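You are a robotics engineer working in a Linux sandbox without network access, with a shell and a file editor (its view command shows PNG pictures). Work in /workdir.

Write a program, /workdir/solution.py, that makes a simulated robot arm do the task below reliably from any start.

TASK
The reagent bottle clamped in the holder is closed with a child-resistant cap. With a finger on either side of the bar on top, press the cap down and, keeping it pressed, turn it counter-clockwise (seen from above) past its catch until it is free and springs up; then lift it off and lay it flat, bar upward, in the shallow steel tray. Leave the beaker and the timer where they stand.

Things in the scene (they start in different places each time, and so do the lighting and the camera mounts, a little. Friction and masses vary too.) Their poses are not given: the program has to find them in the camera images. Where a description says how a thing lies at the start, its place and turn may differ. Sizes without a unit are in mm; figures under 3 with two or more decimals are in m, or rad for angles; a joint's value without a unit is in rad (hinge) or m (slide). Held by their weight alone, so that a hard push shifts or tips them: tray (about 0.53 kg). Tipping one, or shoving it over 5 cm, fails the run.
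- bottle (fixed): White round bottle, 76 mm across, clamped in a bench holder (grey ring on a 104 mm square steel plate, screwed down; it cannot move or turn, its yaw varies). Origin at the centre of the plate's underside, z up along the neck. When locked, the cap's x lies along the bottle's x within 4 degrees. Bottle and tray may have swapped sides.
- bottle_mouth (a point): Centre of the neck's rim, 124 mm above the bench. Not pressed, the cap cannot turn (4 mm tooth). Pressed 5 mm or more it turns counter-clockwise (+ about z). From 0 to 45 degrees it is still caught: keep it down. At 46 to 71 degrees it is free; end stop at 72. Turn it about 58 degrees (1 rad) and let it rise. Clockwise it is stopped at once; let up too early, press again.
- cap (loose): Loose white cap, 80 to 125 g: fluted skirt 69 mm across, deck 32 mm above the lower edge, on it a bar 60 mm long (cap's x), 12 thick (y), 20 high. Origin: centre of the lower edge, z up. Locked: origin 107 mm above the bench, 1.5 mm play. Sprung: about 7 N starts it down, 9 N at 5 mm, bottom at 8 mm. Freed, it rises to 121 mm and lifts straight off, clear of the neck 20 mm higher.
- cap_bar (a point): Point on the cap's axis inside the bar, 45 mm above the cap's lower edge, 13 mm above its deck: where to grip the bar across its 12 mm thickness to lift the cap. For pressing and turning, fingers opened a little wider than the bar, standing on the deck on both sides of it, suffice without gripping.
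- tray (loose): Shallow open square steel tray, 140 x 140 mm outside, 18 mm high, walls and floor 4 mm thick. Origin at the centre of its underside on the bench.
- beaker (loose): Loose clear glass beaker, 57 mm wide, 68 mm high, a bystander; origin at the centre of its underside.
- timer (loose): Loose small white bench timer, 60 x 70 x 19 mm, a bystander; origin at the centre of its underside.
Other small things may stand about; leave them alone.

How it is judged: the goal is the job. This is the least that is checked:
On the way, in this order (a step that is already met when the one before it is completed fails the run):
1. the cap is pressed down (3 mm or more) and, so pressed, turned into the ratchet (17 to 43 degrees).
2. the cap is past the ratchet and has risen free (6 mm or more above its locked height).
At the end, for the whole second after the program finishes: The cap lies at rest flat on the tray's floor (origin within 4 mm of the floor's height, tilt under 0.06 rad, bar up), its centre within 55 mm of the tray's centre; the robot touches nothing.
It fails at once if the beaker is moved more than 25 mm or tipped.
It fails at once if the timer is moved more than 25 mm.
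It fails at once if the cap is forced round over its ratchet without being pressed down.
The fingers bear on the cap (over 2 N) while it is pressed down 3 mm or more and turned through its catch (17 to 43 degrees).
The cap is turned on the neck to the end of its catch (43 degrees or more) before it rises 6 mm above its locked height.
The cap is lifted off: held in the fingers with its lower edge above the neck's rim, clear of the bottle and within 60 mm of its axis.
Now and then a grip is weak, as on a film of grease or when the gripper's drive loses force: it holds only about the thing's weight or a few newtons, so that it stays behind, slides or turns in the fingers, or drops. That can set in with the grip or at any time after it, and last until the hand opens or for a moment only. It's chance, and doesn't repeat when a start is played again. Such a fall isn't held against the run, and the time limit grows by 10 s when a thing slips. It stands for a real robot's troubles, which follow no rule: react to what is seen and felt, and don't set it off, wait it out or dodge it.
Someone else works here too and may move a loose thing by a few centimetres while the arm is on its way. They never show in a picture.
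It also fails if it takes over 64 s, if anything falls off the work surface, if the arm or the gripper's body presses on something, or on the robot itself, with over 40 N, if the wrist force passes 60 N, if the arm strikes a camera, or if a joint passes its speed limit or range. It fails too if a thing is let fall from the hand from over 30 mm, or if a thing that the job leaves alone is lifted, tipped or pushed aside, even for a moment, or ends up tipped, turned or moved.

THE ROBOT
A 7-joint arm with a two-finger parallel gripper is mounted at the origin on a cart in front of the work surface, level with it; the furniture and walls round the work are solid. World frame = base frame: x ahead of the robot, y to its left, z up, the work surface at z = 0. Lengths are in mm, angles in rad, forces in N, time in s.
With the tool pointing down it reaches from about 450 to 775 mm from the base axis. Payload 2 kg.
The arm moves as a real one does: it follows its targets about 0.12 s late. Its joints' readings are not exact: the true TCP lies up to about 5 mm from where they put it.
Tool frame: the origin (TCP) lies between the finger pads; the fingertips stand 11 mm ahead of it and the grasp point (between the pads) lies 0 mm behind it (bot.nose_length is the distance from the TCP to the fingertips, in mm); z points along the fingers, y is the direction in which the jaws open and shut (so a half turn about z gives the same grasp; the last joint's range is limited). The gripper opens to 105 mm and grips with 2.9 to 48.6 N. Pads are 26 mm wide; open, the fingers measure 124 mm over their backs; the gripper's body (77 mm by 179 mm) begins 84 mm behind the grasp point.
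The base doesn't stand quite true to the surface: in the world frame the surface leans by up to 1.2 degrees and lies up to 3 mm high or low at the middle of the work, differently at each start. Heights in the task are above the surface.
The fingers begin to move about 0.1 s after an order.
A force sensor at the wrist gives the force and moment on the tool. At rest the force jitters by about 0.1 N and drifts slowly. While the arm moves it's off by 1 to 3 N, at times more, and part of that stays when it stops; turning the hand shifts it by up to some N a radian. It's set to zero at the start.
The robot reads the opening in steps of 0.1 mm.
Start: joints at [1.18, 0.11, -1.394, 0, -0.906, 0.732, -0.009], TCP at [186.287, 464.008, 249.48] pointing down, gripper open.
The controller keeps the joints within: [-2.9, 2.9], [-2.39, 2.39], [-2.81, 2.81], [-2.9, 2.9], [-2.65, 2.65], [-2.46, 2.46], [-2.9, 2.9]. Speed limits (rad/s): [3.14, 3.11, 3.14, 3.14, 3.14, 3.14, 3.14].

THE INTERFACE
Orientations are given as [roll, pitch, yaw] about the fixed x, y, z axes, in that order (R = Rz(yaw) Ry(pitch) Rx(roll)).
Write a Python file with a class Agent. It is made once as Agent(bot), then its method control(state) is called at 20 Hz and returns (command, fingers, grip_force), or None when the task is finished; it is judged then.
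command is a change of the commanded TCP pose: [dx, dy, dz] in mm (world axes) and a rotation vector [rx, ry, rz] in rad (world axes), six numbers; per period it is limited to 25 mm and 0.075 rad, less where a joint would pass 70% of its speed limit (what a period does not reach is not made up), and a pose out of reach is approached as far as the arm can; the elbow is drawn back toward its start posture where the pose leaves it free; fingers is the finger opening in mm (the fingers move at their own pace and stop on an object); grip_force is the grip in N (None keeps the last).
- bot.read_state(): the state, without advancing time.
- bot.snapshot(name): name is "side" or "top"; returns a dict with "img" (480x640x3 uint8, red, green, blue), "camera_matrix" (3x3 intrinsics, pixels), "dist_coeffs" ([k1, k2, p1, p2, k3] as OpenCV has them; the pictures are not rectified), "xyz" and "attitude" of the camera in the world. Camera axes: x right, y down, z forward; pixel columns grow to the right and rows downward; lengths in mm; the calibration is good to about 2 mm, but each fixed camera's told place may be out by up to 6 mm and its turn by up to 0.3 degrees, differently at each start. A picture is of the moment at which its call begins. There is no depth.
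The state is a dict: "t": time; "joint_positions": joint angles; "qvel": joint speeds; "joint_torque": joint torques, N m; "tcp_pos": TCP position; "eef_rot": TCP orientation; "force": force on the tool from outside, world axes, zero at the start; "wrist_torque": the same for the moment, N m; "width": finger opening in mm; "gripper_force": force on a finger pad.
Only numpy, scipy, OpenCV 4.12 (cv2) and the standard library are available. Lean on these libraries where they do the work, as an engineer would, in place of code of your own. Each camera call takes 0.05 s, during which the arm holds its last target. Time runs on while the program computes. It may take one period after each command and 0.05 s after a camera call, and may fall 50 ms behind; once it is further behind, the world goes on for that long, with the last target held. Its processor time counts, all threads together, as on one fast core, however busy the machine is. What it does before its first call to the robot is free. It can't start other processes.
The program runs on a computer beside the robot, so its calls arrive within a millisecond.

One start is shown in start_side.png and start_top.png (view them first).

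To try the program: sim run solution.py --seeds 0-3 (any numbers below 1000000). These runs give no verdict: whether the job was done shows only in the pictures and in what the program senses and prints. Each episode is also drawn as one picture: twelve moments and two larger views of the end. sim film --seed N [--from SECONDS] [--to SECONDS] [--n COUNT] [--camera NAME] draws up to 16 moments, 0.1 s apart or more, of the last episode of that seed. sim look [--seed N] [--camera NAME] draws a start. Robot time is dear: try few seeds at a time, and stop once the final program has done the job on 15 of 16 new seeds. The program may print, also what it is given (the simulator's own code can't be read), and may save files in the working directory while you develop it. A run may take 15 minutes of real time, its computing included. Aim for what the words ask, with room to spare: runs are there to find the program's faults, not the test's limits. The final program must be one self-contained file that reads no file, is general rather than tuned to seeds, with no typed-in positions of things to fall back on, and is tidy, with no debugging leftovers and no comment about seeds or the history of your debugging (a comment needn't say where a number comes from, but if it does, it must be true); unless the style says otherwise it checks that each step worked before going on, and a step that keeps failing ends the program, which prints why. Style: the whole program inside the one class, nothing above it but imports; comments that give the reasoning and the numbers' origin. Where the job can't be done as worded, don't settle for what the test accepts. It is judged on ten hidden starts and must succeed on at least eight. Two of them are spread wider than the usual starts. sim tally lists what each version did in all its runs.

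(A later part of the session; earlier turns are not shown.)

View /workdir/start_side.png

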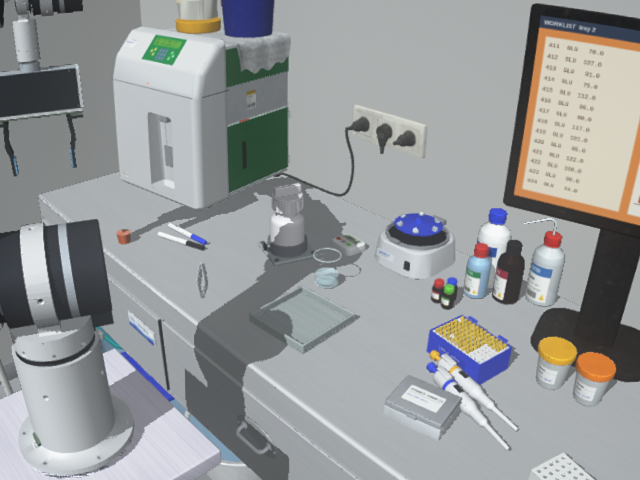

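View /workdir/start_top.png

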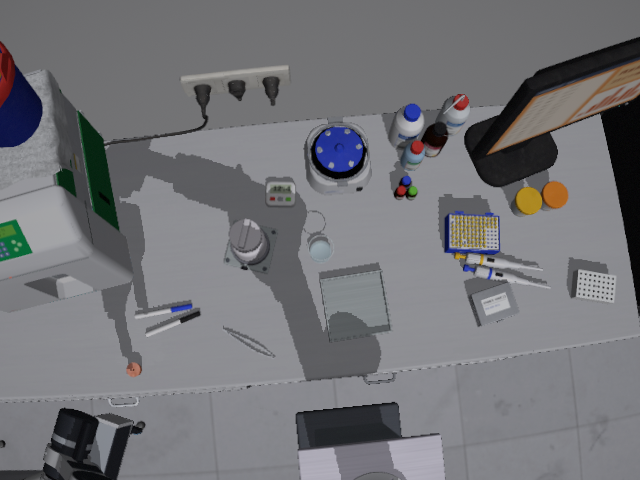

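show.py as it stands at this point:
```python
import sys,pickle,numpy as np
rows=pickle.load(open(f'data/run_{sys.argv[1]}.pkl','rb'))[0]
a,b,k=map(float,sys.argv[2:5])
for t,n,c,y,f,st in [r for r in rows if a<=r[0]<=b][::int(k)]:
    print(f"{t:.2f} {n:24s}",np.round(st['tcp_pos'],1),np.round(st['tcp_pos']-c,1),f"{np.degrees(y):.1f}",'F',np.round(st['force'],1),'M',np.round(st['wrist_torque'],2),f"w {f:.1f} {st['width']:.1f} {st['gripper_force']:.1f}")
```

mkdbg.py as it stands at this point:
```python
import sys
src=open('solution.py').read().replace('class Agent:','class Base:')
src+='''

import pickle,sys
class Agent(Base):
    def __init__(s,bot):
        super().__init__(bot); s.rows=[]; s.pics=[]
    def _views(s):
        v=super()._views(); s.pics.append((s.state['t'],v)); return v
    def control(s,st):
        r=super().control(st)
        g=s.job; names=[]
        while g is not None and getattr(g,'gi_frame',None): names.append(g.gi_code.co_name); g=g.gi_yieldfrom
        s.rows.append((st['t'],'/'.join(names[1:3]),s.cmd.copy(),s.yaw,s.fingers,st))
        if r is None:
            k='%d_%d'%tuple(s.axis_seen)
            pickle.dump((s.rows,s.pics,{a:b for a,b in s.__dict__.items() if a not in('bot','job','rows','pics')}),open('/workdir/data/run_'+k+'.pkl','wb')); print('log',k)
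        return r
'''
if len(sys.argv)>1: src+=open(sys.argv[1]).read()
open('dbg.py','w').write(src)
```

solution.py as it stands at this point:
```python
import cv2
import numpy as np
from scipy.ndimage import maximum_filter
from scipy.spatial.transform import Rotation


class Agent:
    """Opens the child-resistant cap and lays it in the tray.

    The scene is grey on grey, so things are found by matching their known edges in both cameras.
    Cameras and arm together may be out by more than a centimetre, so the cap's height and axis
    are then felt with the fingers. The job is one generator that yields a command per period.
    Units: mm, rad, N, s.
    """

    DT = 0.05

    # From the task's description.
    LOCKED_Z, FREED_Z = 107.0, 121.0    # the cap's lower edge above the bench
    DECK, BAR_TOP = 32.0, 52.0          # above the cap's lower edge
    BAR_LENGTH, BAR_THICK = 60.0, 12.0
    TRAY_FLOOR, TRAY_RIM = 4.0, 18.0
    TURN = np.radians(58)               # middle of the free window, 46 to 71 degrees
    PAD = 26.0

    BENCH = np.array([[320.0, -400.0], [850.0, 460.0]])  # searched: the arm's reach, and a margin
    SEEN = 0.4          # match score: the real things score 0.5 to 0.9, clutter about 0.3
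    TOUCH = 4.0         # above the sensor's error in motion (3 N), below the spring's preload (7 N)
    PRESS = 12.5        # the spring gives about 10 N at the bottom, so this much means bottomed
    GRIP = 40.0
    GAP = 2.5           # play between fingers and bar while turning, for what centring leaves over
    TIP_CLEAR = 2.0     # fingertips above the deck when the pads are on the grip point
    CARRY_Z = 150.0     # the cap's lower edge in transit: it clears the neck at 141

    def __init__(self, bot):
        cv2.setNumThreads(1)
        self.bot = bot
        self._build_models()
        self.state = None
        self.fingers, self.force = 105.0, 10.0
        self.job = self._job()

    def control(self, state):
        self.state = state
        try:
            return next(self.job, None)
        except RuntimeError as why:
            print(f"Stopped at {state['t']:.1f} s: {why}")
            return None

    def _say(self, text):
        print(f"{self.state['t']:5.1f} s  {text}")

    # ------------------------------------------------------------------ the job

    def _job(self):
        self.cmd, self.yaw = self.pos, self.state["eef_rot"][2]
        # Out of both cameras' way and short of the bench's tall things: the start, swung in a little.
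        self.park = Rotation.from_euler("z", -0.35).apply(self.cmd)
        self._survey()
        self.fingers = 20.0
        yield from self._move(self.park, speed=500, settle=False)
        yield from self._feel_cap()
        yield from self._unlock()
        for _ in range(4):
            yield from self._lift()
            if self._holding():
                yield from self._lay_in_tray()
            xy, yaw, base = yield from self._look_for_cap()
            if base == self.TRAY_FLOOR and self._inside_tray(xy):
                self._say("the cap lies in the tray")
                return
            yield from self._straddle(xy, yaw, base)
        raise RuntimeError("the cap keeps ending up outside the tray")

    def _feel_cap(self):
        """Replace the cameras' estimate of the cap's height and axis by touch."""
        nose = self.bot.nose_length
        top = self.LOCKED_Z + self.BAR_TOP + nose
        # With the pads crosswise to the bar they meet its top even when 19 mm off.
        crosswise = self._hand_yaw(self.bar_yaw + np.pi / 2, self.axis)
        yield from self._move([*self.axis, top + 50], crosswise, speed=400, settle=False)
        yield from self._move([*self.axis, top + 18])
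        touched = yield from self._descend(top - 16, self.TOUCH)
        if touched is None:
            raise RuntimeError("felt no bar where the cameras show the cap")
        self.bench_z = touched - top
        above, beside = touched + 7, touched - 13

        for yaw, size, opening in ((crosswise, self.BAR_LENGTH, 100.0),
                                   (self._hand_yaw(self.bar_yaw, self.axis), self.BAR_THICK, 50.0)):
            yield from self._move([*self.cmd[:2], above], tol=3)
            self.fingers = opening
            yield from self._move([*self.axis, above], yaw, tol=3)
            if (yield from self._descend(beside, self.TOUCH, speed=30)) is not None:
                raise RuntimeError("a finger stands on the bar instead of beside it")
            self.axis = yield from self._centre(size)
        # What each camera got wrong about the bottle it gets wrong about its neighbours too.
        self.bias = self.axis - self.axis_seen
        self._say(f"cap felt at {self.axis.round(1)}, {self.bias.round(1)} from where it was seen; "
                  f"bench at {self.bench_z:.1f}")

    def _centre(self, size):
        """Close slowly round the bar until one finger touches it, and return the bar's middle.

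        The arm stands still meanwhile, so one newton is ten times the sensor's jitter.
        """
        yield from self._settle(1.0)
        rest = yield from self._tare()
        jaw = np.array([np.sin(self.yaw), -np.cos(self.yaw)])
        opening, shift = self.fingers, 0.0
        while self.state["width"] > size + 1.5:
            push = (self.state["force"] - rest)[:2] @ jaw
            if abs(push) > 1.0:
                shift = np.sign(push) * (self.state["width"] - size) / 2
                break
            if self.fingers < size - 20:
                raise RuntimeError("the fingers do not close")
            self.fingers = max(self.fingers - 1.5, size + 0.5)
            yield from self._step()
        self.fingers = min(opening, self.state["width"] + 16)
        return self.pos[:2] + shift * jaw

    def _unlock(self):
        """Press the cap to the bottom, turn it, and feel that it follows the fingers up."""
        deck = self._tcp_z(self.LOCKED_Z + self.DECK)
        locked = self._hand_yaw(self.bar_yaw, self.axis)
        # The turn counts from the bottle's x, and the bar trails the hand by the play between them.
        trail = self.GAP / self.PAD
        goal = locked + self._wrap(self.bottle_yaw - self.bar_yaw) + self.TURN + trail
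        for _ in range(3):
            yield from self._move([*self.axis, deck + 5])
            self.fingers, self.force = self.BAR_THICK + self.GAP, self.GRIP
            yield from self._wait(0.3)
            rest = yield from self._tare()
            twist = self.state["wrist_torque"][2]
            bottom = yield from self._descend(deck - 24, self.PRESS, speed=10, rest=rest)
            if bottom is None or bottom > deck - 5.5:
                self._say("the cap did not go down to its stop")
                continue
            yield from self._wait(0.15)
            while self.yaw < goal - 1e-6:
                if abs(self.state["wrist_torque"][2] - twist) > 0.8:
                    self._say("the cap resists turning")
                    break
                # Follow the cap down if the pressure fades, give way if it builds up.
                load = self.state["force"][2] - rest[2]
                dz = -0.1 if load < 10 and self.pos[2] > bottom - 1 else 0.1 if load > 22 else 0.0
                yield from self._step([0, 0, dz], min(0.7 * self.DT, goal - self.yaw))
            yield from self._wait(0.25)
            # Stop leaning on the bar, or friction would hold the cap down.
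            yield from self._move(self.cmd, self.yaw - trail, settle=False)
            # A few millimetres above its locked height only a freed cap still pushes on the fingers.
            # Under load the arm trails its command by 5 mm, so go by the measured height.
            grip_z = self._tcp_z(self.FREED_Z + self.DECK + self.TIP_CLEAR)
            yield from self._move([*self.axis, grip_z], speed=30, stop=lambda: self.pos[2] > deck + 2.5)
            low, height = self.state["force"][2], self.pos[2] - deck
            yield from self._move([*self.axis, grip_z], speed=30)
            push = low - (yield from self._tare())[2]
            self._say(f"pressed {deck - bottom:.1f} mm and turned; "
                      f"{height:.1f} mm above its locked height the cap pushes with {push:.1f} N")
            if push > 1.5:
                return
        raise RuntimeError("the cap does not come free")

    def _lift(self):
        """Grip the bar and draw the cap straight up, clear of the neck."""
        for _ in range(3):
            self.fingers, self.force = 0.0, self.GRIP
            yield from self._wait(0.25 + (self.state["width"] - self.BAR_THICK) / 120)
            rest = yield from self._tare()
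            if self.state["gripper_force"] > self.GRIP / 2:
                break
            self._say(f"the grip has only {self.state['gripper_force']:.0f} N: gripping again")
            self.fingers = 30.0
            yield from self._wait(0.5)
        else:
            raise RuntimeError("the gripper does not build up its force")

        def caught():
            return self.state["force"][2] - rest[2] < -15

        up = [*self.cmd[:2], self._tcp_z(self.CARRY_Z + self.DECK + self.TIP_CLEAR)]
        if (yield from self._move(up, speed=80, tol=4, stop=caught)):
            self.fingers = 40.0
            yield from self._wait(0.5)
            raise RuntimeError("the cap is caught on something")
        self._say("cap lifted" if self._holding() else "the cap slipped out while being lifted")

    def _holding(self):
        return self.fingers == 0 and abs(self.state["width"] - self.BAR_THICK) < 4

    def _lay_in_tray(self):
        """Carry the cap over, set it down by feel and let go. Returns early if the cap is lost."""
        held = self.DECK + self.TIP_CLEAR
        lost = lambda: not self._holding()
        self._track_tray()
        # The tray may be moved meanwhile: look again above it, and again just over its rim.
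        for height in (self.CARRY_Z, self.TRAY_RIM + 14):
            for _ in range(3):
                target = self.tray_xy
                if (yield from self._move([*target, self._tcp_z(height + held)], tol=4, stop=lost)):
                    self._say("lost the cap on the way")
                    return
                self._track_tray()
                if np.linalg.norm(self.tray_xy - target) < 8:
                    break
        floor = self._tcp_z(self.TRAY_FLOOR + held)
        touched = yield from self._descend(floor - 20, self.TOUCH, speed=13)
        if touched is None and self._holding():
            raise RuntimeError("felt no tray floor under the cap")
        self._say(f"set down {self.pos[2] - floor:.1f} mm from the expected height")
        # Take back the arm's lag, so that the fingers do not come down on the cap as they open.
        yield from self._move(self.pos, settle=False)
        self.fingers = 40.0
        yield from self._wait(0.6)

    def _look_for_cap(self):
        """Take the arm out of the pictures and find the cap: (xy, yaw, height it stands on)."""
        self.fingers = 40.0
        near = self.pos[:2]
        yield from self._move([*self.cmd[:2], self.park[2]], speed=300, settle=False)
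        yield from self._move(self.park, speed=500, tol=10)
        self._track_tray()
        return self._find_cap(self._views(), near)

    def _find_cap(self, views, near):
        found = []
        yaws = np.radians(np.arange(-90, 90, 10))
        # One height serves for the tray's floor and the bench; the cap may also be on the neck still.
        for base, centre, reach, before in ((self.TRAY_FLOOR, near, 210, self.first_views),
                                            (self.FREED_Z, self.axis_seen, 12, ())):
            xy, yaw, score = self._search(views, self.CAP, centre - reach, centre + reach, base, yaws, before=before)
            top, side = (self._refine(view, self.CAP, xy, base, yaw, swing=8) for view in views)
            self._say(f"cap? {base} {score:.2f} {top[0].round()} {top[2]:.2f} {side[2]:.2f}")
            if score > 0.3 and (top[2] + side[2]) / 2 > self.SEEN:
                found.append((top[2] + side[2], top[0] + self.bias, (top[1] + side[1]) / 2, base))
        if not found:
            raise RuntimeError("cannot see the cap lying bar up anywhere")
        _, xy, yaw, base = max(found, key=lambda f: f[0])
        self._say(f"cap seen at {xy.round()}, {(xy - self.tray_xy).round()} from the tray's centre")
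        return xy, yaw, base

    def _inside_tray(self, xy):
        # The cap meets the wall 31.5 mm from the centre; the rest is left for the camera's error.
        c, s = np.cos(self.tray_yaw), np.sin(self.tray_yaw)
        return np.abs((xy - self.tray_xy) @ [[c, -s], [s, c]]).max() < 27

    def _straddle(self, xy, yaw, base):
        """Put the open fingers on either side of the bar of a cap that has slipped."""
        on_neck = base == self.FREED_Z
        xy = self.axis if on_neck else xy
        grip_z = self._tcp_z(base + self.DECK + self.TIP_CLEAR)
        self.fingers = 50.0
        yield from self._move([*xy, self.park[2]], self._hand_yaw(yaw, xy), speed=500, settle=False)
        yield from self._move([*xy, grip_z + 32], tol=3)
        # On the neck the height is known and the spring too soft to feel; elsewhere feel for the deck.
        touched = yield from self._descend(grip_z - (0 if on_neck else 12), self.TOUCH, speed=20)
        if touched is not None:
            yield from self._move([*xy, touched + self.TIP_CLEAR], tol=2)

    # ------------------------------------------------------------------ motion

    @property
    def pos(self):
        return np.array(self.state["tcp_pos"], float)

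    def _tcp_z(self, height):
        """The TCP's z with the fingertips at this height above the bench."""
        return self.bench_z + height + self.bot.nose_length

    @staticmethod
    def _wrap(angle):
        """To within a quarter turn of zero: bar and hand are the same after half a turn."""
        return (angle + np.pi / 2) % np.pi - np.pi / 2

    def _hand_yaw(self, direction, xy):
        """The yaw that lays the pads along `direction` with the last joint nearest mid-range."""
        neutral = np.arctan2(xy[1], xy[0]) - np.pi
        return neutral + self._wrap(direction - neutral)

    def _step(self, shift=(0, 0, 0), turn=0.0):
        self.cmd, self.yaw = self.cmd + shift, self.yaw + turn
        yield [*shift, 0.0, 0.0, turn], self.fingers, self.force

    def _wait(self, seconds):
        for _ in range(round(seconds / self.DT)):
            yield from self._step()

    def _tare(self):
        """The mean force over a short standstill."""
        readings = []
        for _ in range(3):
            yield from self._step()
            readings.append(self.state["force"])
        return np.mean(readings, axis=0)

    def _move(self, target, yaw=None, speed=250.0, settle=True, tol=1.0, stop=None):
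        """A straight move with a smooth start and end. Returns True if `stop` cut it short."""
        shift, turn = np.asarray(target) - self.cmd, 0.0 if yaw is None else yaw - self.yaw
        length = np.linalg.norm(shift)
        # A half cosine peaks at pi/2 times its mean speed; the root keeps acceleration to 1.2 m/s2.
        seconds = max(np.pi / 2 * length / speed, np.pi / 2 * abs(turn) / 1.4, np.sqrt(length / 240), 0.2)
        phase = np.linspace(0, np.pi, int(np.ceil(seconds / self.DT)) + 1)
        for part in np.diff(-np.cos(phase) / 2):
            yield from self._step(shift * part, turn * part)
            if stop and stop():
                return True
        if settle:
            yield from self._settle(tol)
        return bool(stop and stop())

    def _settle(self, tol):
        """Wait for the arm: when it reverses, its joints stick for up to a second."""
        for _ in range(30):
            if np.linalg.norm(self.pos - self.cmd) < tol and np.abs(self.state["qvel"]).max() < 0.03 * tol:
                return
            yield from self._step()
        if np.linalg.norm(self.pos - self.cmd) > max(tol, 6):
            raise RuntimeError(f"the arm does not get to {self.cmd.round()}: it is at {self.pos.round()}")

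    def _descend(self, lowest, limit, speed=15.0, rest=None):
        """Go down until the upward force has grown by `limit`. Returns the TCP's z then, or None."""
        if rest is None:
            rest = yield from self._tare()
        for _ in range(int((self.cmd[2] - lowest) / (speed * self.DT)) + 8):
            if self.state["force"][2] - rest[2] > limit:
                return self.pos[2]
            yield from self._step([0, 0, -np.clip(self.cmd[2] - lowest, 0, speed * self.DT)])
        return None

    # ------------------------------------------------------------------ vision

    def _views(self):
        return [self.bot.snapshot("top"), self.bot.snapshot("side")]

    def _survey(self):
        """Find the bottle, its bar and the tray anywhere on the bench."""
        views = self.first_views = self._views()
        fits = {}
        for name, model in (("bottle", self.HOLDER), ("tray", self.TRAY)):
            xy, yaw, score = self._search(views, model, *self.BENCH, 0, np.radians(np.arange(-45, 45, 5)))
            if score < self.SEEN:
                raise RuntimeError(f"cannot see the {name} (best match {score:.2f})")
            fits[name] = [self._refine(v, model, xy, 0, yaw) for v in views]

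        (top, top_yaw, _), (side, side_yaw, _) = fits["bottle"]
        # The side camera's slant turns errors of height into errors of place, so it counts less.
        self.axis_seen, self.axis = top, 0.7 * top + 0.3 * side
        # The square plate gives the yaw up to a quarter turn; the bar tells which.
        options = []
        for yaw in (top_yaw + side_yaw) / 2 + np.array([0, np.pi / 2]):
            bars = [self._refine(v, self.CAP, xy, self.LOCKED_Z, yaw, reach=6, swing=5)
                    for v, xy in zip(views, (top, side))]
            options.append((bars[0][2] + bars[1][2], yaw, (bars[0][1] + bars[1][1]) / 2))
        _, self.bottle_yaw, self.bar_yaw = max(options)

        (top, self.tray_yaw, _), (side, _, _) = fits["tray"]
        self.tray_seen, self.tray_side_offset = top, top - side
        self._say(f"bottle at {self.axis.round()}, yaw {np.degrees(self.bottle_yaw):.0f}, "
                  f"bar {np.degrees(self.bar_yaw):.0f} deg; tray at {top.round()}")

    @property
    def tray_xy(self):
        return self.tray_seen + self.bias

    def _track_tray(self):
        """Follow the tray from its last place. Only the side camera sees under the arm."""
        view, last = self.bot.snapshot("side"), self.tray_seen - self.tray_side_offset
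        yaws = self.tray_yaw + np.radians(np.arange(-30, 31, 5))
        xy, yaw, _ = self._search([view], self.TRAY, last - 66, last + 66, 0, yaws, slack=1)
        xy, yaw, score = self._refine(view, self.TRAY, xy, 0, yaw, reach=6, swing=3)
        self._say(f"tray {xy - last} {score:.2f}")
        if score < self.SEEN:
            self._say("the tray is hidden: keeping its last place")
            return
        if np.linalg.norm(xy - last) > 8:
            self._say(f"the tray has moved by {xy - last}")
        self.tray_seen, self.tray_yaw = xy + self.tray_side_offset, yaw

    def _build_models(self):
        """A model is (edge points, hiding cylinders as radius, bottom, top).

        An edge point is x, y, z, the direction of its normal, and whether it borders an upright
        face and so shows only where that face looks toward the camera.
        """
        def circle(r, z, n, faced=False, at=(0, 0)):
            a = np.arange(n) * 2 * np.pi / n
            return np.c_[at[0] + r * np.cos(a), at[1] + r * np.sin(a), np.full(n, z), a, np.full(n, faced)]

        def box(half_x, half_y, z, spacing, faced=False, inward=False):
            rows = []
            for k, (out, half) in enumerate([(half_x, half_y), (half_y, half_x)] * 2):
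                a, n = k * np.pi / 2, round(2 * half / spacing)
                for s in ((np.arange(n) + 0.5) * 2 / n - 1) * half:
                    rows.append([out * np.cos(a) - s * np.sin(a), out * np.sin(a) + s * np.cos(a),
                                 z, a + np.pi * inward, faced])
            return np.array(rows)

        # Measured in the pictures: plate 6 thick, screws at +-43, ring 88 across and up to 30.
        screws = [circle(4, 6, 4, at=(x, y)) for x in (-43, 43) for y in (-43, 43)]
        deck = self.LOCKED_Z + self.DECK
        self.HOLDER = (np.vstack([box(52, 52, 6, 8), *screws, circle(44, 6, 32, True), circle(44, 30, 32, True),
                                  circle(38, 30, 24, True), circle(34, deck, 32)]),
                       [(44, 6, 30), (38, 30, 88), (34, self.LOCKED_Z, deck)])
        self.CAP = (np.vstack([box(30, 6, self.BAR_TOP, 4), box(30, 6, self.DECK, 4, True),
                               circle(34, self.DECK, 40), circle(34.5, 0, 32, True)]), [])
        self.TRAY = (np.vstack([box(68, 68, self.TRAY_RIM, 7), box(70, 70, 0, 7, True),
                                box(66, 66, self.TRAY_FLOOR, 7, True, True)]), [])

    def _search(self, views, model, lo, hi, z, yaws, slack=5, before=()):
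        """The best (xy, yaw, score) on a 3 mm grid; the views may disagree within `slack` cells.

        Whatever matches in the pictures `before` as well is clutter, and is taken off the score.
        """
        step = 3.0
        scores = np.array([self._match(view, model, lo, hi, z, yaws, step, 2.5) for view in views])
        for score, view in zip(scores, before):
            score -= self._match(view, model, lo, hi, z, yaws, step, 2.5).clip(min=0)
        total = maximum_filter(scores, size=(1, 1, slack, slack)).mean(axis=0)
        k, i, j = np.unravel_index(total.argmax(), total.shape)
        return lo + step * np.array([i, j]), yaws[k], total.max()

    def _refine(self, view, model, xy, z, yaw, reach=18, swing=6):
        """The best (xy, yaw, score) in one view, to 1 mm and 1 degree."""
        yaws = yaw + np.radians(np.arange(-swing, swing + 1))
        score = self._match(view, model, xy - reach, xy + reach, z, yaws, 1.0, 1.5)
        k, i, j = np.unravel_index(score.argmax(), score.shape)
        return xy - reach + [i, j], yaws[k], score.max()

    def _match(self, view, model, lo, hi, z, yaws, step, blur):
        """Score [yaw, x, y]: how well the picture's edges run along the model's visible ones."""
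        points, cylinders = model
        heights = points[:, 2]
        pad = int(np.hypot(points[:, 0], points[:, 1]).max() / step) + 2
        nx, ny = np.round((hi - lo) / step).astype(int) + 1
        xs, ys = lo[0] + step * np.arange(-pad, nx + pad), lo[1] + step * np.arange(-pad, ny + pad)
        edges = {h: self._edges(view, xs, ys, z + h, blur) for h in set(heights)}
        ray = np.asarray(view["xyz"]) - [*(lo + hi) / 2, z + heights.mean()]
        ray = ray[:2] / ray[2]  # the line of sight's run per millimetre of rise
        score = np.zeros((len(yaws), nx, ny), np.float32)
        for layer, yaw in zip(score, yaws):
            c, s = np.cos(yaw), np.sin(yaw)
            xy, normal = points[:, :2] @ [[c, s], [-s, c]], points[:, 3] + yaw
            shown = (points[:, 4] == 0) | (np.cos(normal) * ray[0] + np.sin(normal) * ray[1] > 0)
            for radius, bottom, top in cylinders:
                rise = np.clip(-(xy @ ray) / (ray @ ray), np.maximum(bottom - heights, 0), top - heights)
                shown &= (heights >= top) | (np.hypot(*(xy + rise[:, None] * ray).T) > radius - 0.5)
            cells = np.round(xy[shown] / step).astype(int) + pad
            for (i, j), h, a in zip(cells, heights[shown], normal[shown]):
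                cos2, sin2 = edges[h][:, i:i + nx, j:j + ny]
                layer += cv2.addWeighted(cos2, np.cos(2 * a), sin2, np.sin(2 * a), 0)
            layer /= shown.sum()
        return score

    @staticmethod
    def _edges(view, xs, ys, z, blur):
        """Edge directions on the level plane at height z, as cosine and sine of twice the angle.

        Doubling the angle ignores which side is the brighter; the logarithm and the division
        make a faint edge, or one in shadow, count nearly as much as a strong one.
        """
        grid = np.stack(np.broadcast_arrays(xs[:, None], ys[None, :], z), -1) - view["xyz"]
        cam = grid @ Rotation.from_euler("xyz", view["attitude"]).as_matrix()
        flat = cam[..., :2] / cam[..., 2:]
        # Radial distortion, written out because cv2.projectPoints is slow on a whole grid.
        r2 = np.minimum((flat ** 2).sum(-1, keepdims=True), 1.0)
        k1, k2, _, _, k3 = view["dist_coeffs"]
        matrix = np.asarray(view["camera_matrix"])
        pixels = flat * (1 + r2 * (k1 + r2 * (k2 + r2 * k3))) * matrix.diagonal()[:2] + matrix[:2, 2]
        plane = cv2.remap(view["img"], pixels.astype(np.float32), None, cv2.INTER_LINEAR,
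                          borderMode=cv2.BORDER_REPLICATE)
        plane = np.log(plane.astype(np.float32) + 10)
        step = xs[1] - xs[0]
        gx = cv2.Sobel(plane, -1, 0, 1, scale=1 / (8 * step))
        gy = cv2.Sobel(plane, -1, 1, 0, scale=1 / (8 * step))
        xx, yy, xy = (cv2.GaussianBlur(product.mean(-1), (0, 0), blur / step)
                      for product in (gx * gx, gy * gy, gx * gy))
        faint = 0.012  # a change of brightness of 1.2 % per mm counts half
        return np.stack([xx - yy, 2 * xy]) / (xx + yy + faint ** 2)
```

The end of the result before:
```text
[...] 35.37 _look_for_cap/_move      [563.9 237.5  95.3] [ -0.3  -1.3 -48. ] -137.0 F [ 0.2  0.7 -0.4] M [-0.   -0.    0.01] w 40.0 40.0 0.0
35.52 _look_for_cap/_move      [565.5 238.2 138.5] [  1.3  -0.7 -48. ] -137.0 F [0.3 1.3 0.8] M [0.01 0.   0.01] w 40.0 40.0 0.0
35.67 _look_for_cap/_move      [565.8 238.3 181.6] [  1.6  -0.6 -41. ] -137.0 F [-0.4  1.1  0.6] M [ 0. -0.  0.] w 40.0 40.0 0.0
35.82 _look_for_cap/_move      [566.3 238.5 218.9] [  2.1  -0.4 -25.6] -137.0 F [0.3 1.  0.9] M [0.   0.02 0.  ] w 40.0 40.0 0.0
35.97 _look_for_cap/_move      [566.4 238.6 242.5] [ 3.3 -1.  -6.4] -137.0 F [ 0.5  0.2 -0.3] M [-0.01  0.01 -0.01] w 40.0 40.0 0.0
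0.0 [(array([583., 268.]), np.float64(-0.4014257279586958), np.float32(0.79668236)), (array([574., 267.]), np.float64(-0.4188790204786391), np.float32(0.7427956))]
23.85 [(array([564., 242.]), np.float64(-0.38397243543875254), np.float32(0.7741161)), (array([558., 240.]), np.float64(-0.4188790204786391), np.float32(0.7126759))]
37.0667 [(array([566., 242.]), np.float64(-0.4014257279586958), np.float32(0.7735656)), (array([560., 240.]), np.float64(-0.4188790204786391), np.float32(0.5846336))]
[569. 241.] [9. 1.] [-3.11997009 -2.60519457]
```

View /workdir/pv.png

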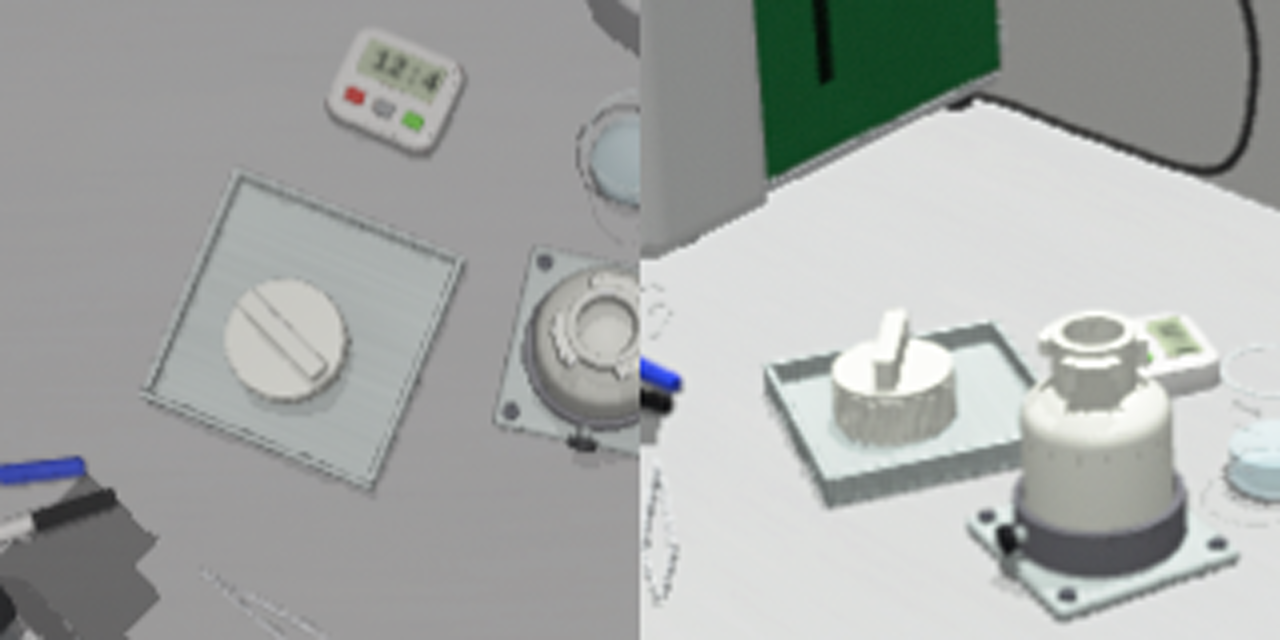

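```bash
cd /workdir; python3 show.py 550_74 26.6 30.4 2; python3 - <<'E'
import pickle,glob,numpy as np
for f in sorted(glob.glob('data/run_*')):
    rows=pickle.load(open(f,'rb'))[0]
    g=[r[5]['gripper_force'] for r in rows if r[1].startswith('_lay') and r[4]==0]
    print(f,np.round(np.percentile(g,[0,50,100]),1))
E
```

```text
26.62 _straddle/_descend       [547.1  71.3 196.1] [ 0.2 -0.1  4. ] -137.0 F [0.4 0.8 0.1] M [ 0.01 -0.01  0.01] w 50.0 50.0 0.0
26.72 _straddle/_descend       [547.1  71.3 194. ] [ 0.2 -0.1  3.9] -137.0 F [ 0.4  0.5 -0. ] M [-0.  0.  0.] w 50.0 50.0 0.0
26.82 _straddle/_descend       [547.1  71.3 192. ] [ 0.2 -0.1  3.9] -137.0 F [ 0.6  0.8 -0.1] M [ 0.01  0.   -0.01] w 50.0 50.0 0.0
26.92 _straddle/_descend       [547.1  71.3 189.9] [ 0.2 -0.1  3.9] -137.0 F [0.6 0.8 0.1] M [ 0.   -0.    0.01] w 50.0 50.0 0.0
27.02 _straddle/_descend       [547.   71.8 187.9] [0.1 0.4 3.8] -137.0 F [0.5 1.  0.1] M [0.   0.   0.01] w 50.0 50.0 0.0
27.12 _straddle/_descend       [547.   71.8 185.9] [0.1 0.4 3.8] -137.0 F [0.5 0.9 0.3] M [0.01 0.   0.01] w 50.0 50.0 0.0
27.22 _straddle/_descend       [547.   71.7 183.9] [0.1 0.3 3.8] -137.0 F [0.6 0.5 0.1] M [ 0.01 -0.    0.  ] w 50.0 50.0 0.0
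27.32 _straddle/_descend       [547.   71.7 181.9] [0.1 0.4 3.8] -137.0 F [0.5 1.  0.2] M [ 0.01 -0.01  0.01] w 50.0 50.0 0.0
27.42 _straddle/_descend       [547.   71.8 180. ] [0.1 0.4 3.9] -137.0 F [0.5 0.6 0.4] M [0.   0.   0.01] w 50.0 50.0 0.0
27.52 _straddle/_descend       [547.   71.7 177.9] [0.1 0.4 3.8] -137.0 F [0.5 0.7 0. ] M [ 0.   -0.01  0.01] w 50.0 50.0 0.0
27.62 _straddle/_descend       [547.   71.8 176. ] [0.2 0.4 3.9] -137.0 F [0.6 0.6 0.1] M [ 0.01 -0.01  0.01] w 50.0 50.0 0.0
27.72 _straddle/_descend       [547.   71.8 173.9] [0.2 0.4 3.9] -137.0 F [0.5 0.6 0.1] M [ 0.   -0.    0.01] w 50.0 50.0 0.0
27.82 _straddle/_descend       [547.   71.7 171.9] [0.1 0.3 1.8] -137.0 F [0.6 0.7 0.1] M [ 0.01 -0.01  0.01] w 50.0 50.0 0.0
27.92 _straddle/_descend       [546.8  71.7 170.7] [-0.1  0.3  0.6] -137.0 F [ 0.5  0.9 -0.1] M [0. 0. 0.] w 50.0 50.0 0.0
28.02 _straddle/_descend       [546.9  71.8 170.6] [0.1 0.4 0.5] -137.0 F [0.4 0.8 0.1] M [ 0.   -0.01  0.01] w 50.0 50.0 0.0
28.12 _straddle/_descend       [547.   71.8 170.6] [0.1 0.4 0.5] -137.0 F [0.5 0.7 0.1] M [0.01 0.   0.02] w 50.0 50.0 0.0
28.22 _lift/_wait              [547.   71.8 170.6] [0.1 0.4 0.5] -137.0 F [0.5 0.7 0.2] M [-0.01  0.    0.01] w 0.0 50.0 0.0
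28.32 _lift/_wait              [547.   71.8 170.5] [0.1 0.4 0.5] -137.0 F [0.5 0.7 0.1] M [ 0.01 -0.01  0.01] w 0.0 46.2 0.0
28.42 _lift/_wait              [547.   71.8 170.5] [0.1 0.4 0.5] -137.0 F [0.5 0.8 0.1] M [0.01 0.   0.01] w 0.0 31.1 0.0
28.52 _lift/_wait              [547.   71.7 170.6] [0.1 0.3 0.5] -137.0 F [0.5 0.7 0.2] M [-0.    0.01  0.  ] w 0.0 14.0 0.0
28.62 _lift/_wait              [547.   71.7 170.6] [0.1 0.3 0.5] -137.0 F [0.7 0.7 0.4] M [-0.03 -0.06  0.01] w 0.0 11.9 39.8
28.72 _lift/_tare              [547.   71.8 170.6] [0.1 0.4 0.5] -137.0 F [0.7 0.6 0.4] M [-0.01 -0.06  0.01] w 0.0 11.9 39.8
28.82 _lift/_tare              [547.   71.8 170.6] [0.1 0.4 0.5] -137.0 F [0.1 0.9 0.3] M [0.08 0.05 0.  ] w 0.0 11.9 22.9
28.92 _lift/_move              [547.   71.8 170.6] [ 0.1  0.4 -1.4] -137.0 F [0.2 1.  0.6] M [0.07 0.06 0.01] w 0.0 11.9 22.6
29.02 _lift/_move              [547.   71.7 170.6] [ 0.1  0.4 -6.8] -137.0 F [0.2 1.  0.3] M [0.07 0.06 0.01] w 0.0 11.9 22.6
29.12 _lift/_move              [546.9  71.7 170.8] [  0.    0.3 -13.7] -137.0 F [ 0.8  0.6 -1.5] M [ 0.05 -0.09  0.01] w 0.0 11.9 22.6
29.22 _lift/_move              [546.3  71.7 175.1] [ -0.6   0.3 -16.7] -137.0 F [ 0.2  0.6 -1.4] M [0.   0.   0.02] w 0.0 11.9 22.6
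29.32 _lift/_move              [546.8  71.7 183.8] [ -0.1   0.3 -13.4] -137.0 F [ 0.7  0.4 -1.3] M [-0.    0.    0.01] w 0.0 11.9 22.6
29.42 _lift/_move              [547.5  71.8 192.6] [ 0.6  0.4 -6.5] -137.0 F [ 0.2  0.8 -1.1] M [0.   0.   0.01] w 0.0 11.9 22.6
29.57 _lay_in_tray/_move       [547.7  71.8 199. ] [ 0.4 -3.  -0.1] -137.0 F [ 0.6  0.6 -0.8] M [0.   0.   0.01] w 0.0 11.9 22.6
29.67 _lay_in_tray/_move       [547.4  71.8 199.6] [ -0.9 -12.8   0.5] -137.0 F [ 0.4  0.8 -1.5] M [-0.    0.02  0.01] w 0.0 11.9 22.6
29.77 _lay_in_tray/_move       [548.   75.1 201.4] [ -2.  -25.2   2.4] -137.0 F [ 0.1  0.1 -0.3] M [-0.1   0.01  0.01] w 0.0 11.9 22.6
29.87 _lay_in_tray/_move       [548.9  87.3 202.8] [ -3.3 -33.    3.7] -137.0 F [ 1.   0.4 -0.7] M [-0.06 -0.01  0.  ] w 0.0 11.9 22.6
29.97 _lay_in_tray/_move       [549.8 105.7 201.7] [ -4.8 -37.3   2.6] -137.0 F [ 0.2  0.5 -0.2] M [-0.01  0.01  0.01] w 0.0 11.9 22.6
30.07 _lay_in_tray/_move       [551.9 127.3 200.9] [ -5.2 -39.5   1.9] -137.0 F [-0.4  0.2 -1.2] M [-0.02  0.01 -0.  ] w 0.0 11.9 22.6
30.17 _lay_in_tray/_move       [554.4 150.6 200.9] [ -5.2 -39.    1.8] -137.0 F [ 0.   0.7 -1.5] M [-0.   -0.    0.01] w 0.0 11.9 22.6
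30.27 _lay_in_tray/_move       [556.9 174.  200.9] [ -4.8 -35.5   1.8] -137.0 F [ 0.7  1.1 -1.3] M [ 0.02 -0.   -0.  ] w 0.0 11.9 22.6
30.37 _lay_in_tray/_move       [559.2 196.  200.8] [ -4.2 -29.2   1.7] -137.0 F [ 0.5  0.7 -1.4] M [ 0.04 -0.01  0.  ] w 0.0 11.9 22.6
data/run_414_-141.pkl [40.  40.  40.1]
data/run_504_47.pkl [40. 40. 40.]
data/run_506_155.pkl [40. 40. 40.]
data/run_535_142.pkl [39.9 39.9 40. ]
data/run_539_200.pkl [40. 40. 40.]
data/run_550_74.pkl [22.6 22.6 24.6]
data/run_558_107.pkl [40. 40. 40.]
data/run_568_223.pkl [39.9 39.9 39.9]
data/run_571_54.pkl [39.9 39.9 40. ]
data/run_582_-81.pkl [39.9 39.9 40. ]
data/run_588_363.pkl [39.9 39.9 40. ]
data/run_594_232.pkl [39.9 39.9 40. ]
data/run_597_212.pkl [40.  40.  40.1]
data/run_606_24.pkl [ 0. 40. 40.]
data/run_613_323.pkl [ 0.  41.  41.9]
data/run_618_-36.pkl [39.9 39.9 40. ]
```

```bash
cd /workdir; python3 - <<'E'
s=open('solution.py').read()
def rep(a,b):
    global s
    assert s.count(a)==1,a
    s=s.replace(a,b)
def between(a,b,new):
    global s
    i=s.index(a);j=s.index(b,i); s=s[:i]+new+s[j:]
rep('''        self._say(f"tray {xy - last} {score:.2f}")\n''','')
rep('''            self._say(f"cap? {base} {score:.2f} {top[0].round()} {top[2]:.2f} {side[2]:.2f}")\n''','')
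rep("# match score: the real things score 0.5 to 0.9, clutter about 0.3","# match score: things in clear view get 0.5 to 0.9, clutter up to 0.4")
rep("    SEEN = 0.4  ","    SEEN = 0.4  ")
rep("    TOUCH = 4.0 ","    NEW = 0.3           # the same less the first pictures' score: 0.5 for the cap, 0.2 for clutter\n    TOUCH = 4.0 ")
rep("if score > 0.3 and","if score > self.NEW and")
rep('''Rotation.from_euler("z", -0.35)''','''Rotation.from_euler("z", -0.22)''')
rep("top + 18])","top + 20])")
rep("        touched = yield from self._descend(top - 16,","        # The bench's height and lean and the arm's error add up to some 15 mm either way.\n        touched = yield from self._descend(top - 20,")
rep('''            yield from self._move([*self.axis, above], yaw, tol=3)
''','''            yield from self._move([*self.axis, above], yaw, tol=3)
            yield from self._jaws(opening)
''')
rep('''        opening, shift = self.fingers, 0.0
        while self.state["width"] > size + 1.5:
            push''','''        opening, shift = self.fingers, 0.0
        # 1.5 mm a period places the bar to within a millimetre; the fingers stop short of gripping it.
        for _ in range(60):
            push''')
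rep('''            if self.fingers < size - 20:
                raise RuntimeError("the fingers do not close")
            self.fingers = max(self.fingers - 1.5, size + 0.5)
            yield from self._step()
''','''            if self.state["width"] < size + 1.5:
                break
            self.fingers = max(self.fingers - 1.5, size + 0.5)
            yield from self._step()
        else:
            raise RuntimeError("the fingers neither close nor touch the bar")
''')
between("        for _ in range(3):\n            yield from self._move([*self.axis, deck + 5])","            rest = yield",'''        # On a second try the bar may lie askew, and must not be turned straight before it is pressed.
        for gap in (self.GAP, 12.0, 12.0):
            self.fingers = max(self.fingers, self.BAR_THICK + gap)
            yield from self._move([*self.axis, deck + 5])
            self.force = self.GRIP
            yield from self._jaws(self.BAR_THICK + gap)
''')
rep('''            yield from self._wait(0.15)
            while self.yaw < goal - 1e-6:
''','''            yield from self._jaws(self.BAR_THICK + self.GAP)
            while self.yaw < goal - 1e-6:
                # A pressed cap turns with about 0.2 N m; four times that means it is blocked.
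''')
rep("            if push > 1.5:","            if push > 1.5:  # a freed cap gives about 4 N there")
between("        for _ in range(3):\n            self.fingers, self.force = 0.0","        def caught",'''        for last_try in (False, False, True):
            self.fingers = 0.0
            yield from self._wait(0.25 + (self.state["width"] - self.BAR_THICK) / 120)
            rest = yield from self._tare()
            # A grip that stays feeble may still carry the light cap; the lift will tell.
            if last_try or not self._holding() or self.state["gripper_force"] > self.GRIP / 4:
                break
            self._say(f"the grip has only {self.state['gripper_force']:.0f} N: gripping again")
            yield from self._release()

''')
rep('''            self.fingers = 40.0
            yield from self._wait(0.5)
            raise RuntimeError("the cap is caught''','''            yield from self._release()
            raise RuntimeError("the cap is caught''')
rep('''        return self.fingers == 0 and abs(self.state["width"] - self.BAR_THICK) < 4
''','''        return self.fingers == 0 and self.state["width"] > self.BAR_THICK / 2

    def _release(self):
        # Not wider than needed: fingers that have slid down onto the deck drag the cap along.
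        yield from self._jaws(self.state["width"] + 16)
''')
rep('''        lost = lambda: not self._holding()
''','''
        def lost():
            return not self._holding()

''')
between("        if touched is None and self._holding():","    def _look_for_cap",'''        if lost():
            self._say("lost the cap just above the tray")
            return
        if touched is None:
            raise RuntimeError("felt no tray floor under the cap")
        self._say(f"set down {touched - floor:.1f} mm from the expected height")
        # Take back the arm's lag, so that it does not press on when the fingers open.
        yield from self._move(self.pos, settle=False)
        yield from self._release()

''')
rep('''        self.fingers = 40.0
        near =''','''        self.fingers = max(self.fingers, 28.0)
        near =''')
rep("    def _find_cap(self, views, near):\n","    def _find_cap(self, views, near):\n        \"\"\"Look for the cap, bar up, round where the hand last had it and on the neck.\"\"\"\n")
rep("the bench; the cap may also be on the neck still.","for the bench.")
rep('''            yield from self._move([*xy, touched + self.TIP_CLEAR], tol=2)
''','''            # The loaded arm sticks: pull well up until it starts to move, then settle on the grip point.
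            yield from self._move([*xy, touched + 12], speed=30, stop=lambda: self.pos[2] > touched + 0.5)
            yield from self._move([*xy, touched + self.TIP_CLEAR], tol=2)
''')
rep("grip_z - (0 if on_neck else 12)","grip_z - (0 if on_neck else 16)")
rep('''    def _tare(self):''','''    def _jaws(self, opening):
        """Set the opening and give the fingers up to a second to get there."""
        self.fingers = opening
        yield from self._wait(0.15)
        for _ in range(17):
            if abs(self.state["width"] - opening) < 1.0:
                return
            yield from self._step()

    def _tare(self):''')
rep('''    def _job(self):
''','''    def _job(self):
        """Unlock the cap, then lift, lay and look until it is seen lying in the tray."""
''')
rep('''        for _ in range(4):
            yield from self._lift()''','''        for attempt in range(1, self.TRIES + 1):
            yield from self._lift()''')
rep("            yield from self._straddle(xy, yaw, base)\n","            if attempt < self.TRIES:\n                yield from self._straddle(xy, yaw, base)\n")
rep("\n    def __init__","    TRIES = 3           # a further try takes up to 20 s, so more would not fit in the time\n\n    def __init__")
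open('solution.py','w').write(s)
E
sed -n 1,270p solution.py
sed 's/DELAY/2.0/g;s/DUR/0.3/' inj.py > i1.py; python3 mkdbg.py i1.py; sim run dbg.py --seeds 15-16
```

```text
import cv2
import numpy as np
from scipy.ndimage import maximum_filter
from scipy.spatial.transform import Rotation


class Agent:
    """Opens the child-resistant cap and lays it in the tray.

    The scene is grey on grey, so things are found by matching their known edges in both cameras.
    Cameras and arm together may be out by more than a centimetre, so the cap's height and axis
    are then felt with the fingers. The job is one generator that yields a command per period.
    Units: mm, rad, N, s.
    """

    DT = 0.05

    # From the task's description.
    LOCKED_Z, FREED_Z = 107.0, 121.0    # the cap's lower edge above the bench
    DECK, BAR_TOP = 32.0, 52.0          # above the cap's lower edge
    BAR_LENGTH, BAR_THICK = 60.0, 12.0
    TRAY_FLOOR, TRAY_RIM = 4.0, 18.0
    TURN = np.radians(58)               # middle of the free window, 46 to 71 degrees
    PAD = 26.0

    BENCH = np.array([[320.0, -400.0], [850.0, 460.0]])  # searched: the arm's reach, and a margin
    SEEN = 0.4          # match score: things in clear view get 0.5 to 0.9, clutter up to 0.4
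    NEW = 0.3           # the same less the first pictures' score: 0.5 for the cap, 0.2 for clutter
    TOUCH = 4.0         # above the sensor's error in motion (3 N), below the spring's preload (7 N)
    PRESS = 12.5        # the spring gives about 10 N at the bottom, so this much means bottomed
    GRIP = 40.0
    GAP = 2.5           # play between fingers and bar while turning, for what centring leaves over
    TIP_CLEAR = 2.0     # fingertips above the deck when the pads are on the grip point
    CARRY_Z = 150.0     # the cap's lower edge in transit: it clears the neck at 141
    TRIES = 3           # a further try takes up to 20 s, so more would not fit in the time

    def __init__(self, bot):
        cv2.setNumThreads(1)
        self.bot = bot
        self._build_models()
        self.state = None
        self.fingers, self.force = 105.0, 10.0
        self.job = self._job()

    def control(self, state):
        self.state = state
        try:
            return next(self.job, None)
        except RuntimeError as why:
            print(f"Stopped at {state['t']:.1f} s: {why}")
            return None

    def _say(self, text):
        print(f"{self.state['t']:5.1f} s  {text}")

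    # ------------------------------------------------------------------ the job

    def _job(self):
        """Unlock the cap, then lift, lay and look until it is seen lying in the tray."""
        self.cmd, self.yaw = self.pos, self.state["eef_rot"][2]
        # Out of both cameras' way and short of the bench's tall things: the start, swung in a little.
        self.park = Rotation.from_euler("z", -0.22).apply(self.cmd)
        self._survey()
        self.fingers = 20.0
        yield from self._move(self.park, speed=500, settle=False)
        yield from self._feel_cap()
        yield from self._unlock()
        for attempt in range(1, self.TRIES + 1):
            yield from self._lift()
            if self._holding():
                yield from self._lay_in_tray()
            xy, yaw, base = yield from self._look_for_cap()
            if base == self.TRAY_FLOOR and self._inside_tray(xy):
                self._say("the cap lies in the tray")
                return
            if attempt < self.TRIES:
                yield from self._straddle(xy, yaw, base)
        raise RuntimeError("the cap keeps ending up outside the tray")

    def _feel_cap(self):
        """Replace the cameras' estimate of the cap's height and axis by touch."""
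        nose = self.bot.nose_length
        top = self.LOCKED_Z + self.BAR_TOP + nose
        # With the pads crosswise to the bar they meet its top even when 19 mm off.
        crosswise = self._hand_yaw(self.bar_yaw + np.pi / 2, self.axis)
        yield from self._move([*self.axis, top + 50], crosswise, speed=400, settle=False)
        yield from self._move([*self.axis, top + 20])
        # The bench's height and lean and the arm's error add up to some 15 mm either way.
        touched = yield from self._descend(top - 20, self.TOUCH)
        if touched is None:
            raise RuntimeError("felt no bar where the cameras show the cap")
        self.bench_z = touched - top
        above, beside = touched + 7, touched - 13

        for yaw, size, opening in ((crosswise, self.BAR_LENGTH, 100.0),
                                   (self._hand_yaw(self.bar_yaw, self.axis), self.BAR_THICK, 50.0)):
            yield from self._move([*self.cmd[:2], above], tol=3)
            self.fingers = opening
            yield from self._move([*self.axis, above], yaw, tol=3)
            yield from self._jaws(opening)
            if (yield from self._descend(beside, self.TOUCH, speed=30)) is not None:
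                raise RuntimeError("a finger stands on the bar instead of beside it")
            self.axis = yield from self._centre(size)
        # What each camera got wrong about the bottle it gets wrong about its neighbours too.
        self.bias = self.axis - self.axis_seen
        self._say(f"cap felt at {self.axis.round(1)}, {self.bias.round(1)} from where it was seen; "
                  f"bench at {self.bench_z:.1f}")

    def _centre(self, size):
        """Close slowly round the bar until one finger touches it, and return the bar's middle.

        The arm stands still meanwhile, so one newton is ten times the sensor's jitter.
        """
        yield from self._settle(1.0)
        rest = yield from self._tare()
        jaw = np.array([np.sin(self.yaw), -np.cos(self.yaw)])
        opening, shift = self.fingers, 0.0
        # 1.5 mm a period places the bar to within a millimetre; the fingers stop short of gripping it.
        for _ in range(60):
            push = (self.state["force"] - rest)[:2] @ jaw
            if abs(push) > 1.0:
                shift = np.sign(push) * (self.state["width"] - size) / 2
                break
            if self.state["width"] < size + 1.5:
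                break
            self.fingers = max(self.fingers - 1.5, size + 0.5)
            yield from self._step()
        else:
            raise RuntimeError("the fingers neither close nor touch the bar")
        self.fingers = min(opening, self.state["width"] + 16)
        return self.pos[:2] + shift * jaw

    def _unlock(self):
        """Press the cap to the bottom, turn it, and feel that it follows the fingers up."""
        deck = self._tcp_z(self.LOCKED_Z + self.DECK)
        locked = self._hand_yaw(self.bar_yaw, self.axis)
        # The turn counts from the bottle's x, and the bar trails the hand by the play between them.
        trail = self.GAP / self.PAD
        goal = locked + self._wrap(self.bottle_yaw - self.bar_yaw) + self.TURN + trail
        # On a second try the bar may lie askew, and must not be turned straight before it is pressed.
        for gap in (self.GAP, 12.0, 12.0):
            self.fingers = max(self.fingers, self.BAR_THICK + gap)
            yield from self._move([*self.axis, deck + 5])
            self.force = self.GRIP
            yield from self._jaws(self.BAR_THICK + gap)
            rest = yield from self._tare()
            twist = self.state["wrist_torque"][2]
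            bottom = yield from self._descend(deck - 24, self.PRESS, speed=10, rest=rest)
            if bottom is None or bottom > deck - 5.5:
                self._say("the cap did not go down to its stop")
                continue
            yield from self._jaws(self.BAR_THICK + self.GAP)
            while self.yaw < goal - 1e-6:
                # A pressed cap turns with about 0.2 N m; four times that means it is blocked.
                if abs(self.state["wrist_torque"][2] - twist) > 0.8:
                    self._say("the cap resists turning")
                    break
                # Follow the cap down if the pressure fades, give way if it builds up.
                load = self.state["force"][2] - rest[2]
                dz = -0.1 if load < 10 and self.pos[2] > bottom - 1 else 0.1 if load > 22 else 0.0
                yield from self._step([0, 0, dz], min(0.7 * self.DT, goal - self.yaw))
            yield from self._wait(0.25)
            # Stop leaning on the bar, or friction would hold the cap down.
            yield from self._move(self.cmd, self.yaw - trail, settle=False)
            # A few millimetres above its locked height only a freed cap still pushes on the fingers.
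            # Under load the arm trails its command by 5 mm, so go by the measured height.
            grip_z = self._tcp_z(self.FREED_Z + self.DECK + self.TIP_CLEAR)
            yield from self._move([*self.axis, grip_z], speed=30, stop=lambda: self.pos[2] > deck + 2.5)
            low, height = self.state["force"][2], self.pos[2] - deck
            yield from self._move([*self.axis, grip_z], speed=30)
            push = low - (yield from self._tare())[2]
            self._say(f"pressed {deck - bottom:.1f} mm and turned; "
                      f"{height:.1f} mm above its locked height the cap pushes with {push:.1f} N")
            if push > 1.5:  # a freed cap gives about 4 N there
                return
        raise RuntimeError("the cap does not come free")

    def _lift(self):
        """Grip the bar and draw the cap straight up, clear of the neck."""
        for last_try in (False, False, True):
            self.fingers = 0.0
            yield from self._wait(0.25 + (self.state["width"] - self.BAR_THICK) / 120)
            rest = yield from self._tare()
            # A grip that stays feeble may still carry the light cap; the lift will tell.
            if last_try or not self._holding() or self.state["gripper_force"] > self.GRIP / 4:
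                break
            self._say(f"the grip has only {self.state['gripper_force']:.0f} N: gripping again")
            yield from self._release()

        def caught():
            return self.state["force"][2] - rest[2] < -15

        up = [*self.cmd[:2], self._tcp_z(self.CARRY_Z + self.DECK + self.TIP_CLEAR)]
        if (yield from self._move(up, speed=80, tol=4, stop=caught)):
            yield from self._release()
            raise RuntimeError("the cap is caught on something")
        self._say("cap lifted" if self._holding() else "the cap slipped out while being lifted")

    def _holding(self):
        return self.fingers == 0 and self.state["width"] > self.BAR_THICK / 2

    def _release(self):
        # Not wider than needed: fingers that have slid down onto the deck drag the cap along.
        yield from self._jaws(self.state["width"] + 16)

    def _lay_in_tray(self):
        """Carry the cap over, set it down by feel and let go. Returns early if the cap is lost."""
        held = self.DECK + self.TIP_CLEAR

        def lost():
            return not self._holding()

        self._track_tray()
        # The tray may be moved meanwhile: look again above it, and again just over its rim.
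        for height in (self.CARRY_Z, self.TRAY_RIM + 14):
            for _ in range(3):
                target = self.tray_xy
                if (yield from self._move([*target, self._tcp_z(height + held)], tol=4, stop=lost)):
                    self._say("lost the cap on the way")
                    return
                self._track_tray()
                if np.linalg.norm(self.tray_xy - target) < 8:
                    break
        floor = self._tcp_z(self.TRAY_FLOOR + held)
        touched = yield from self._descend(floor - 20, self.TOUCH, speed=13)
        if lost():
            self._say("lost the cap just above the tray")
            return
        if touched is None:
            raise RuntimeError("felt no tray floor under the cap")
        self._say(f"set down {touched - floor:.1f} mm from the expected height")
        # Take back the arm's lag, so that it does not press on when the fingers open.
        yield from self._move(self.pos, settle=False)
        yield from self._release()

    def _look_for_cap(self):
        """Take the arm out of the pictures and find the cap: (xy, yaw, height it stands on)."""
        self.fingers = max(self.fingers, 28.0)
        near = self.pos[:2]
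        yield from self._move([*self.cmd[:2], self.park[2]], speed=300, settle=False)
        yield from self._move(self.park, speed=500, tol=10)
        self._track_tray()
        return self._find_cap(self._views(), near)

    def _find_cap(self, views, near):
        """Look for the cap, bar up, round where the hand last had it and on the neck."""
        found = []
        yaws = np.radians(np.arange(-90, 90, 10))
        # One height serves for the tray's floor and for the bench.
        for base, centre, reach, before in ((self.TRAY_FLOOR, near, 210, self.first_views),
                                            (self.FREED_Z, self.axis_seen, 12, ())):
            xy, yaw, score = self._search(views, self.CAP, centre - reach, centre + reach, base, yaws, before=before)
            top, side = (self._refine(view, self.CAP, xy, base, yaw, swing=8) for view in views)
            if score > self.NEW and (top[2] + side[2]) / 2 > self.SEEN:
                found.append((top[2] + side[2], top[0] + self.bias, (top[1] + side[1]) / 2, base))
        if not found:
            raise RuntimeError("cannot see the cap lying bar up anywhere")
        _, xy, yaw, base = max(found, key=lambda f: f[0])
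        self._say(f"cap seen at {xy.round()}, {(xy - self.tray_xy).round()} from the tray's centre")
        return xy, yaw, base

    def _inside_tray(self, xy):
        # The cap meets the wall 31.5 mm from the centre; the rest is left for the camera's error.
        c, s = np.cos(self.tray_yaw), np.sin(self.tray_yaw)
        return np.abs((xy - self.tray_xy) @ [[c, -s], [s, c]]).max() < 27

    def _straddle(self, xy, yaw, base):
        """Put the open fingers on either side of the bar of a cap that has slipped."""
        on_neck = base == self.FREED_Z
        xy = self.axis if on_neck else xy
seed 15: ran (46.97 s, 1.12 s of it while the program computed)
  peaks (forces smoothed over 0.04 s; joint_speed as a share of its limit): {'wrist_N': 17.83, 'joint_speed': 0.43}
  printed:
      0.0 s  bottle at [612. 321.], yaw -26, bar -25 deg; tray at [477. -80.]
     14.2 s  cap felt at [613.1 316.7], [ 0.1 -6.3] from where it was seen; bench at 4.5
     21.2 s  pressed 8.8 mm and turned; 3.2 mm above its locked height the cap pushes with 4.8 N
     22.2 s  cap lifted
     23.8 s  lost the cap on the way
     25.7 s  cap seen at [567. 227.], [ 90. 314.] from the tray's centre
     36.0 s  cap lifted
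     42.0 s  set down -5.9 mm from the expected height
     45.3 s  cap seen at [475. -91.], [-3. -5.] from the tray's centre
     45.3 s  the cap lies in the tray
    log 613_323
seed 16: ran (46.13 s, 1.13 s of it while the program computed)
  peaks (forces smoothed over 0.04 s; joint_speed as a share of its limit): {'wrist_N': 24.75, 'joint_speed': 0.43}; upsets: ['tray was moved 20 mm at 24.1 s']
  printed:
      0.0 s  bottle at [ 456. -168.], yaw -8, bar -8 deg; tray at [604. 127.]
     15.6 s  cap felt at [ 456.2 -164.6], [4.2 6.4] from where it was seen; bench at 8.3
     22.0 s  pressed 8.8 mm and turned; 2.9 mm above its locked height the cap pushes with 4.5 N
     23.0 s  cap lifted
     24.6 s  lost the cap on the way
     26.5 s  the tray has moved by [20. -4.]
     26.5 s  cap seen at [483.  29.], [-145. -100.] from the tray's centre
     36.5 s  cap lifted
     41.3 s  set down -1.1 mm from the expected height
     44.3 s  cap seen at [630. 133.], [1. 2.] from the tray's centre
     44.3 s  the cap lies in the tray
    log 452_-171
seed 15 drawn, picture: /workdir/pics/film_45_15.png
seed 16 drawn, picture: /workdir/pics/film_45_16.png
2 run
```

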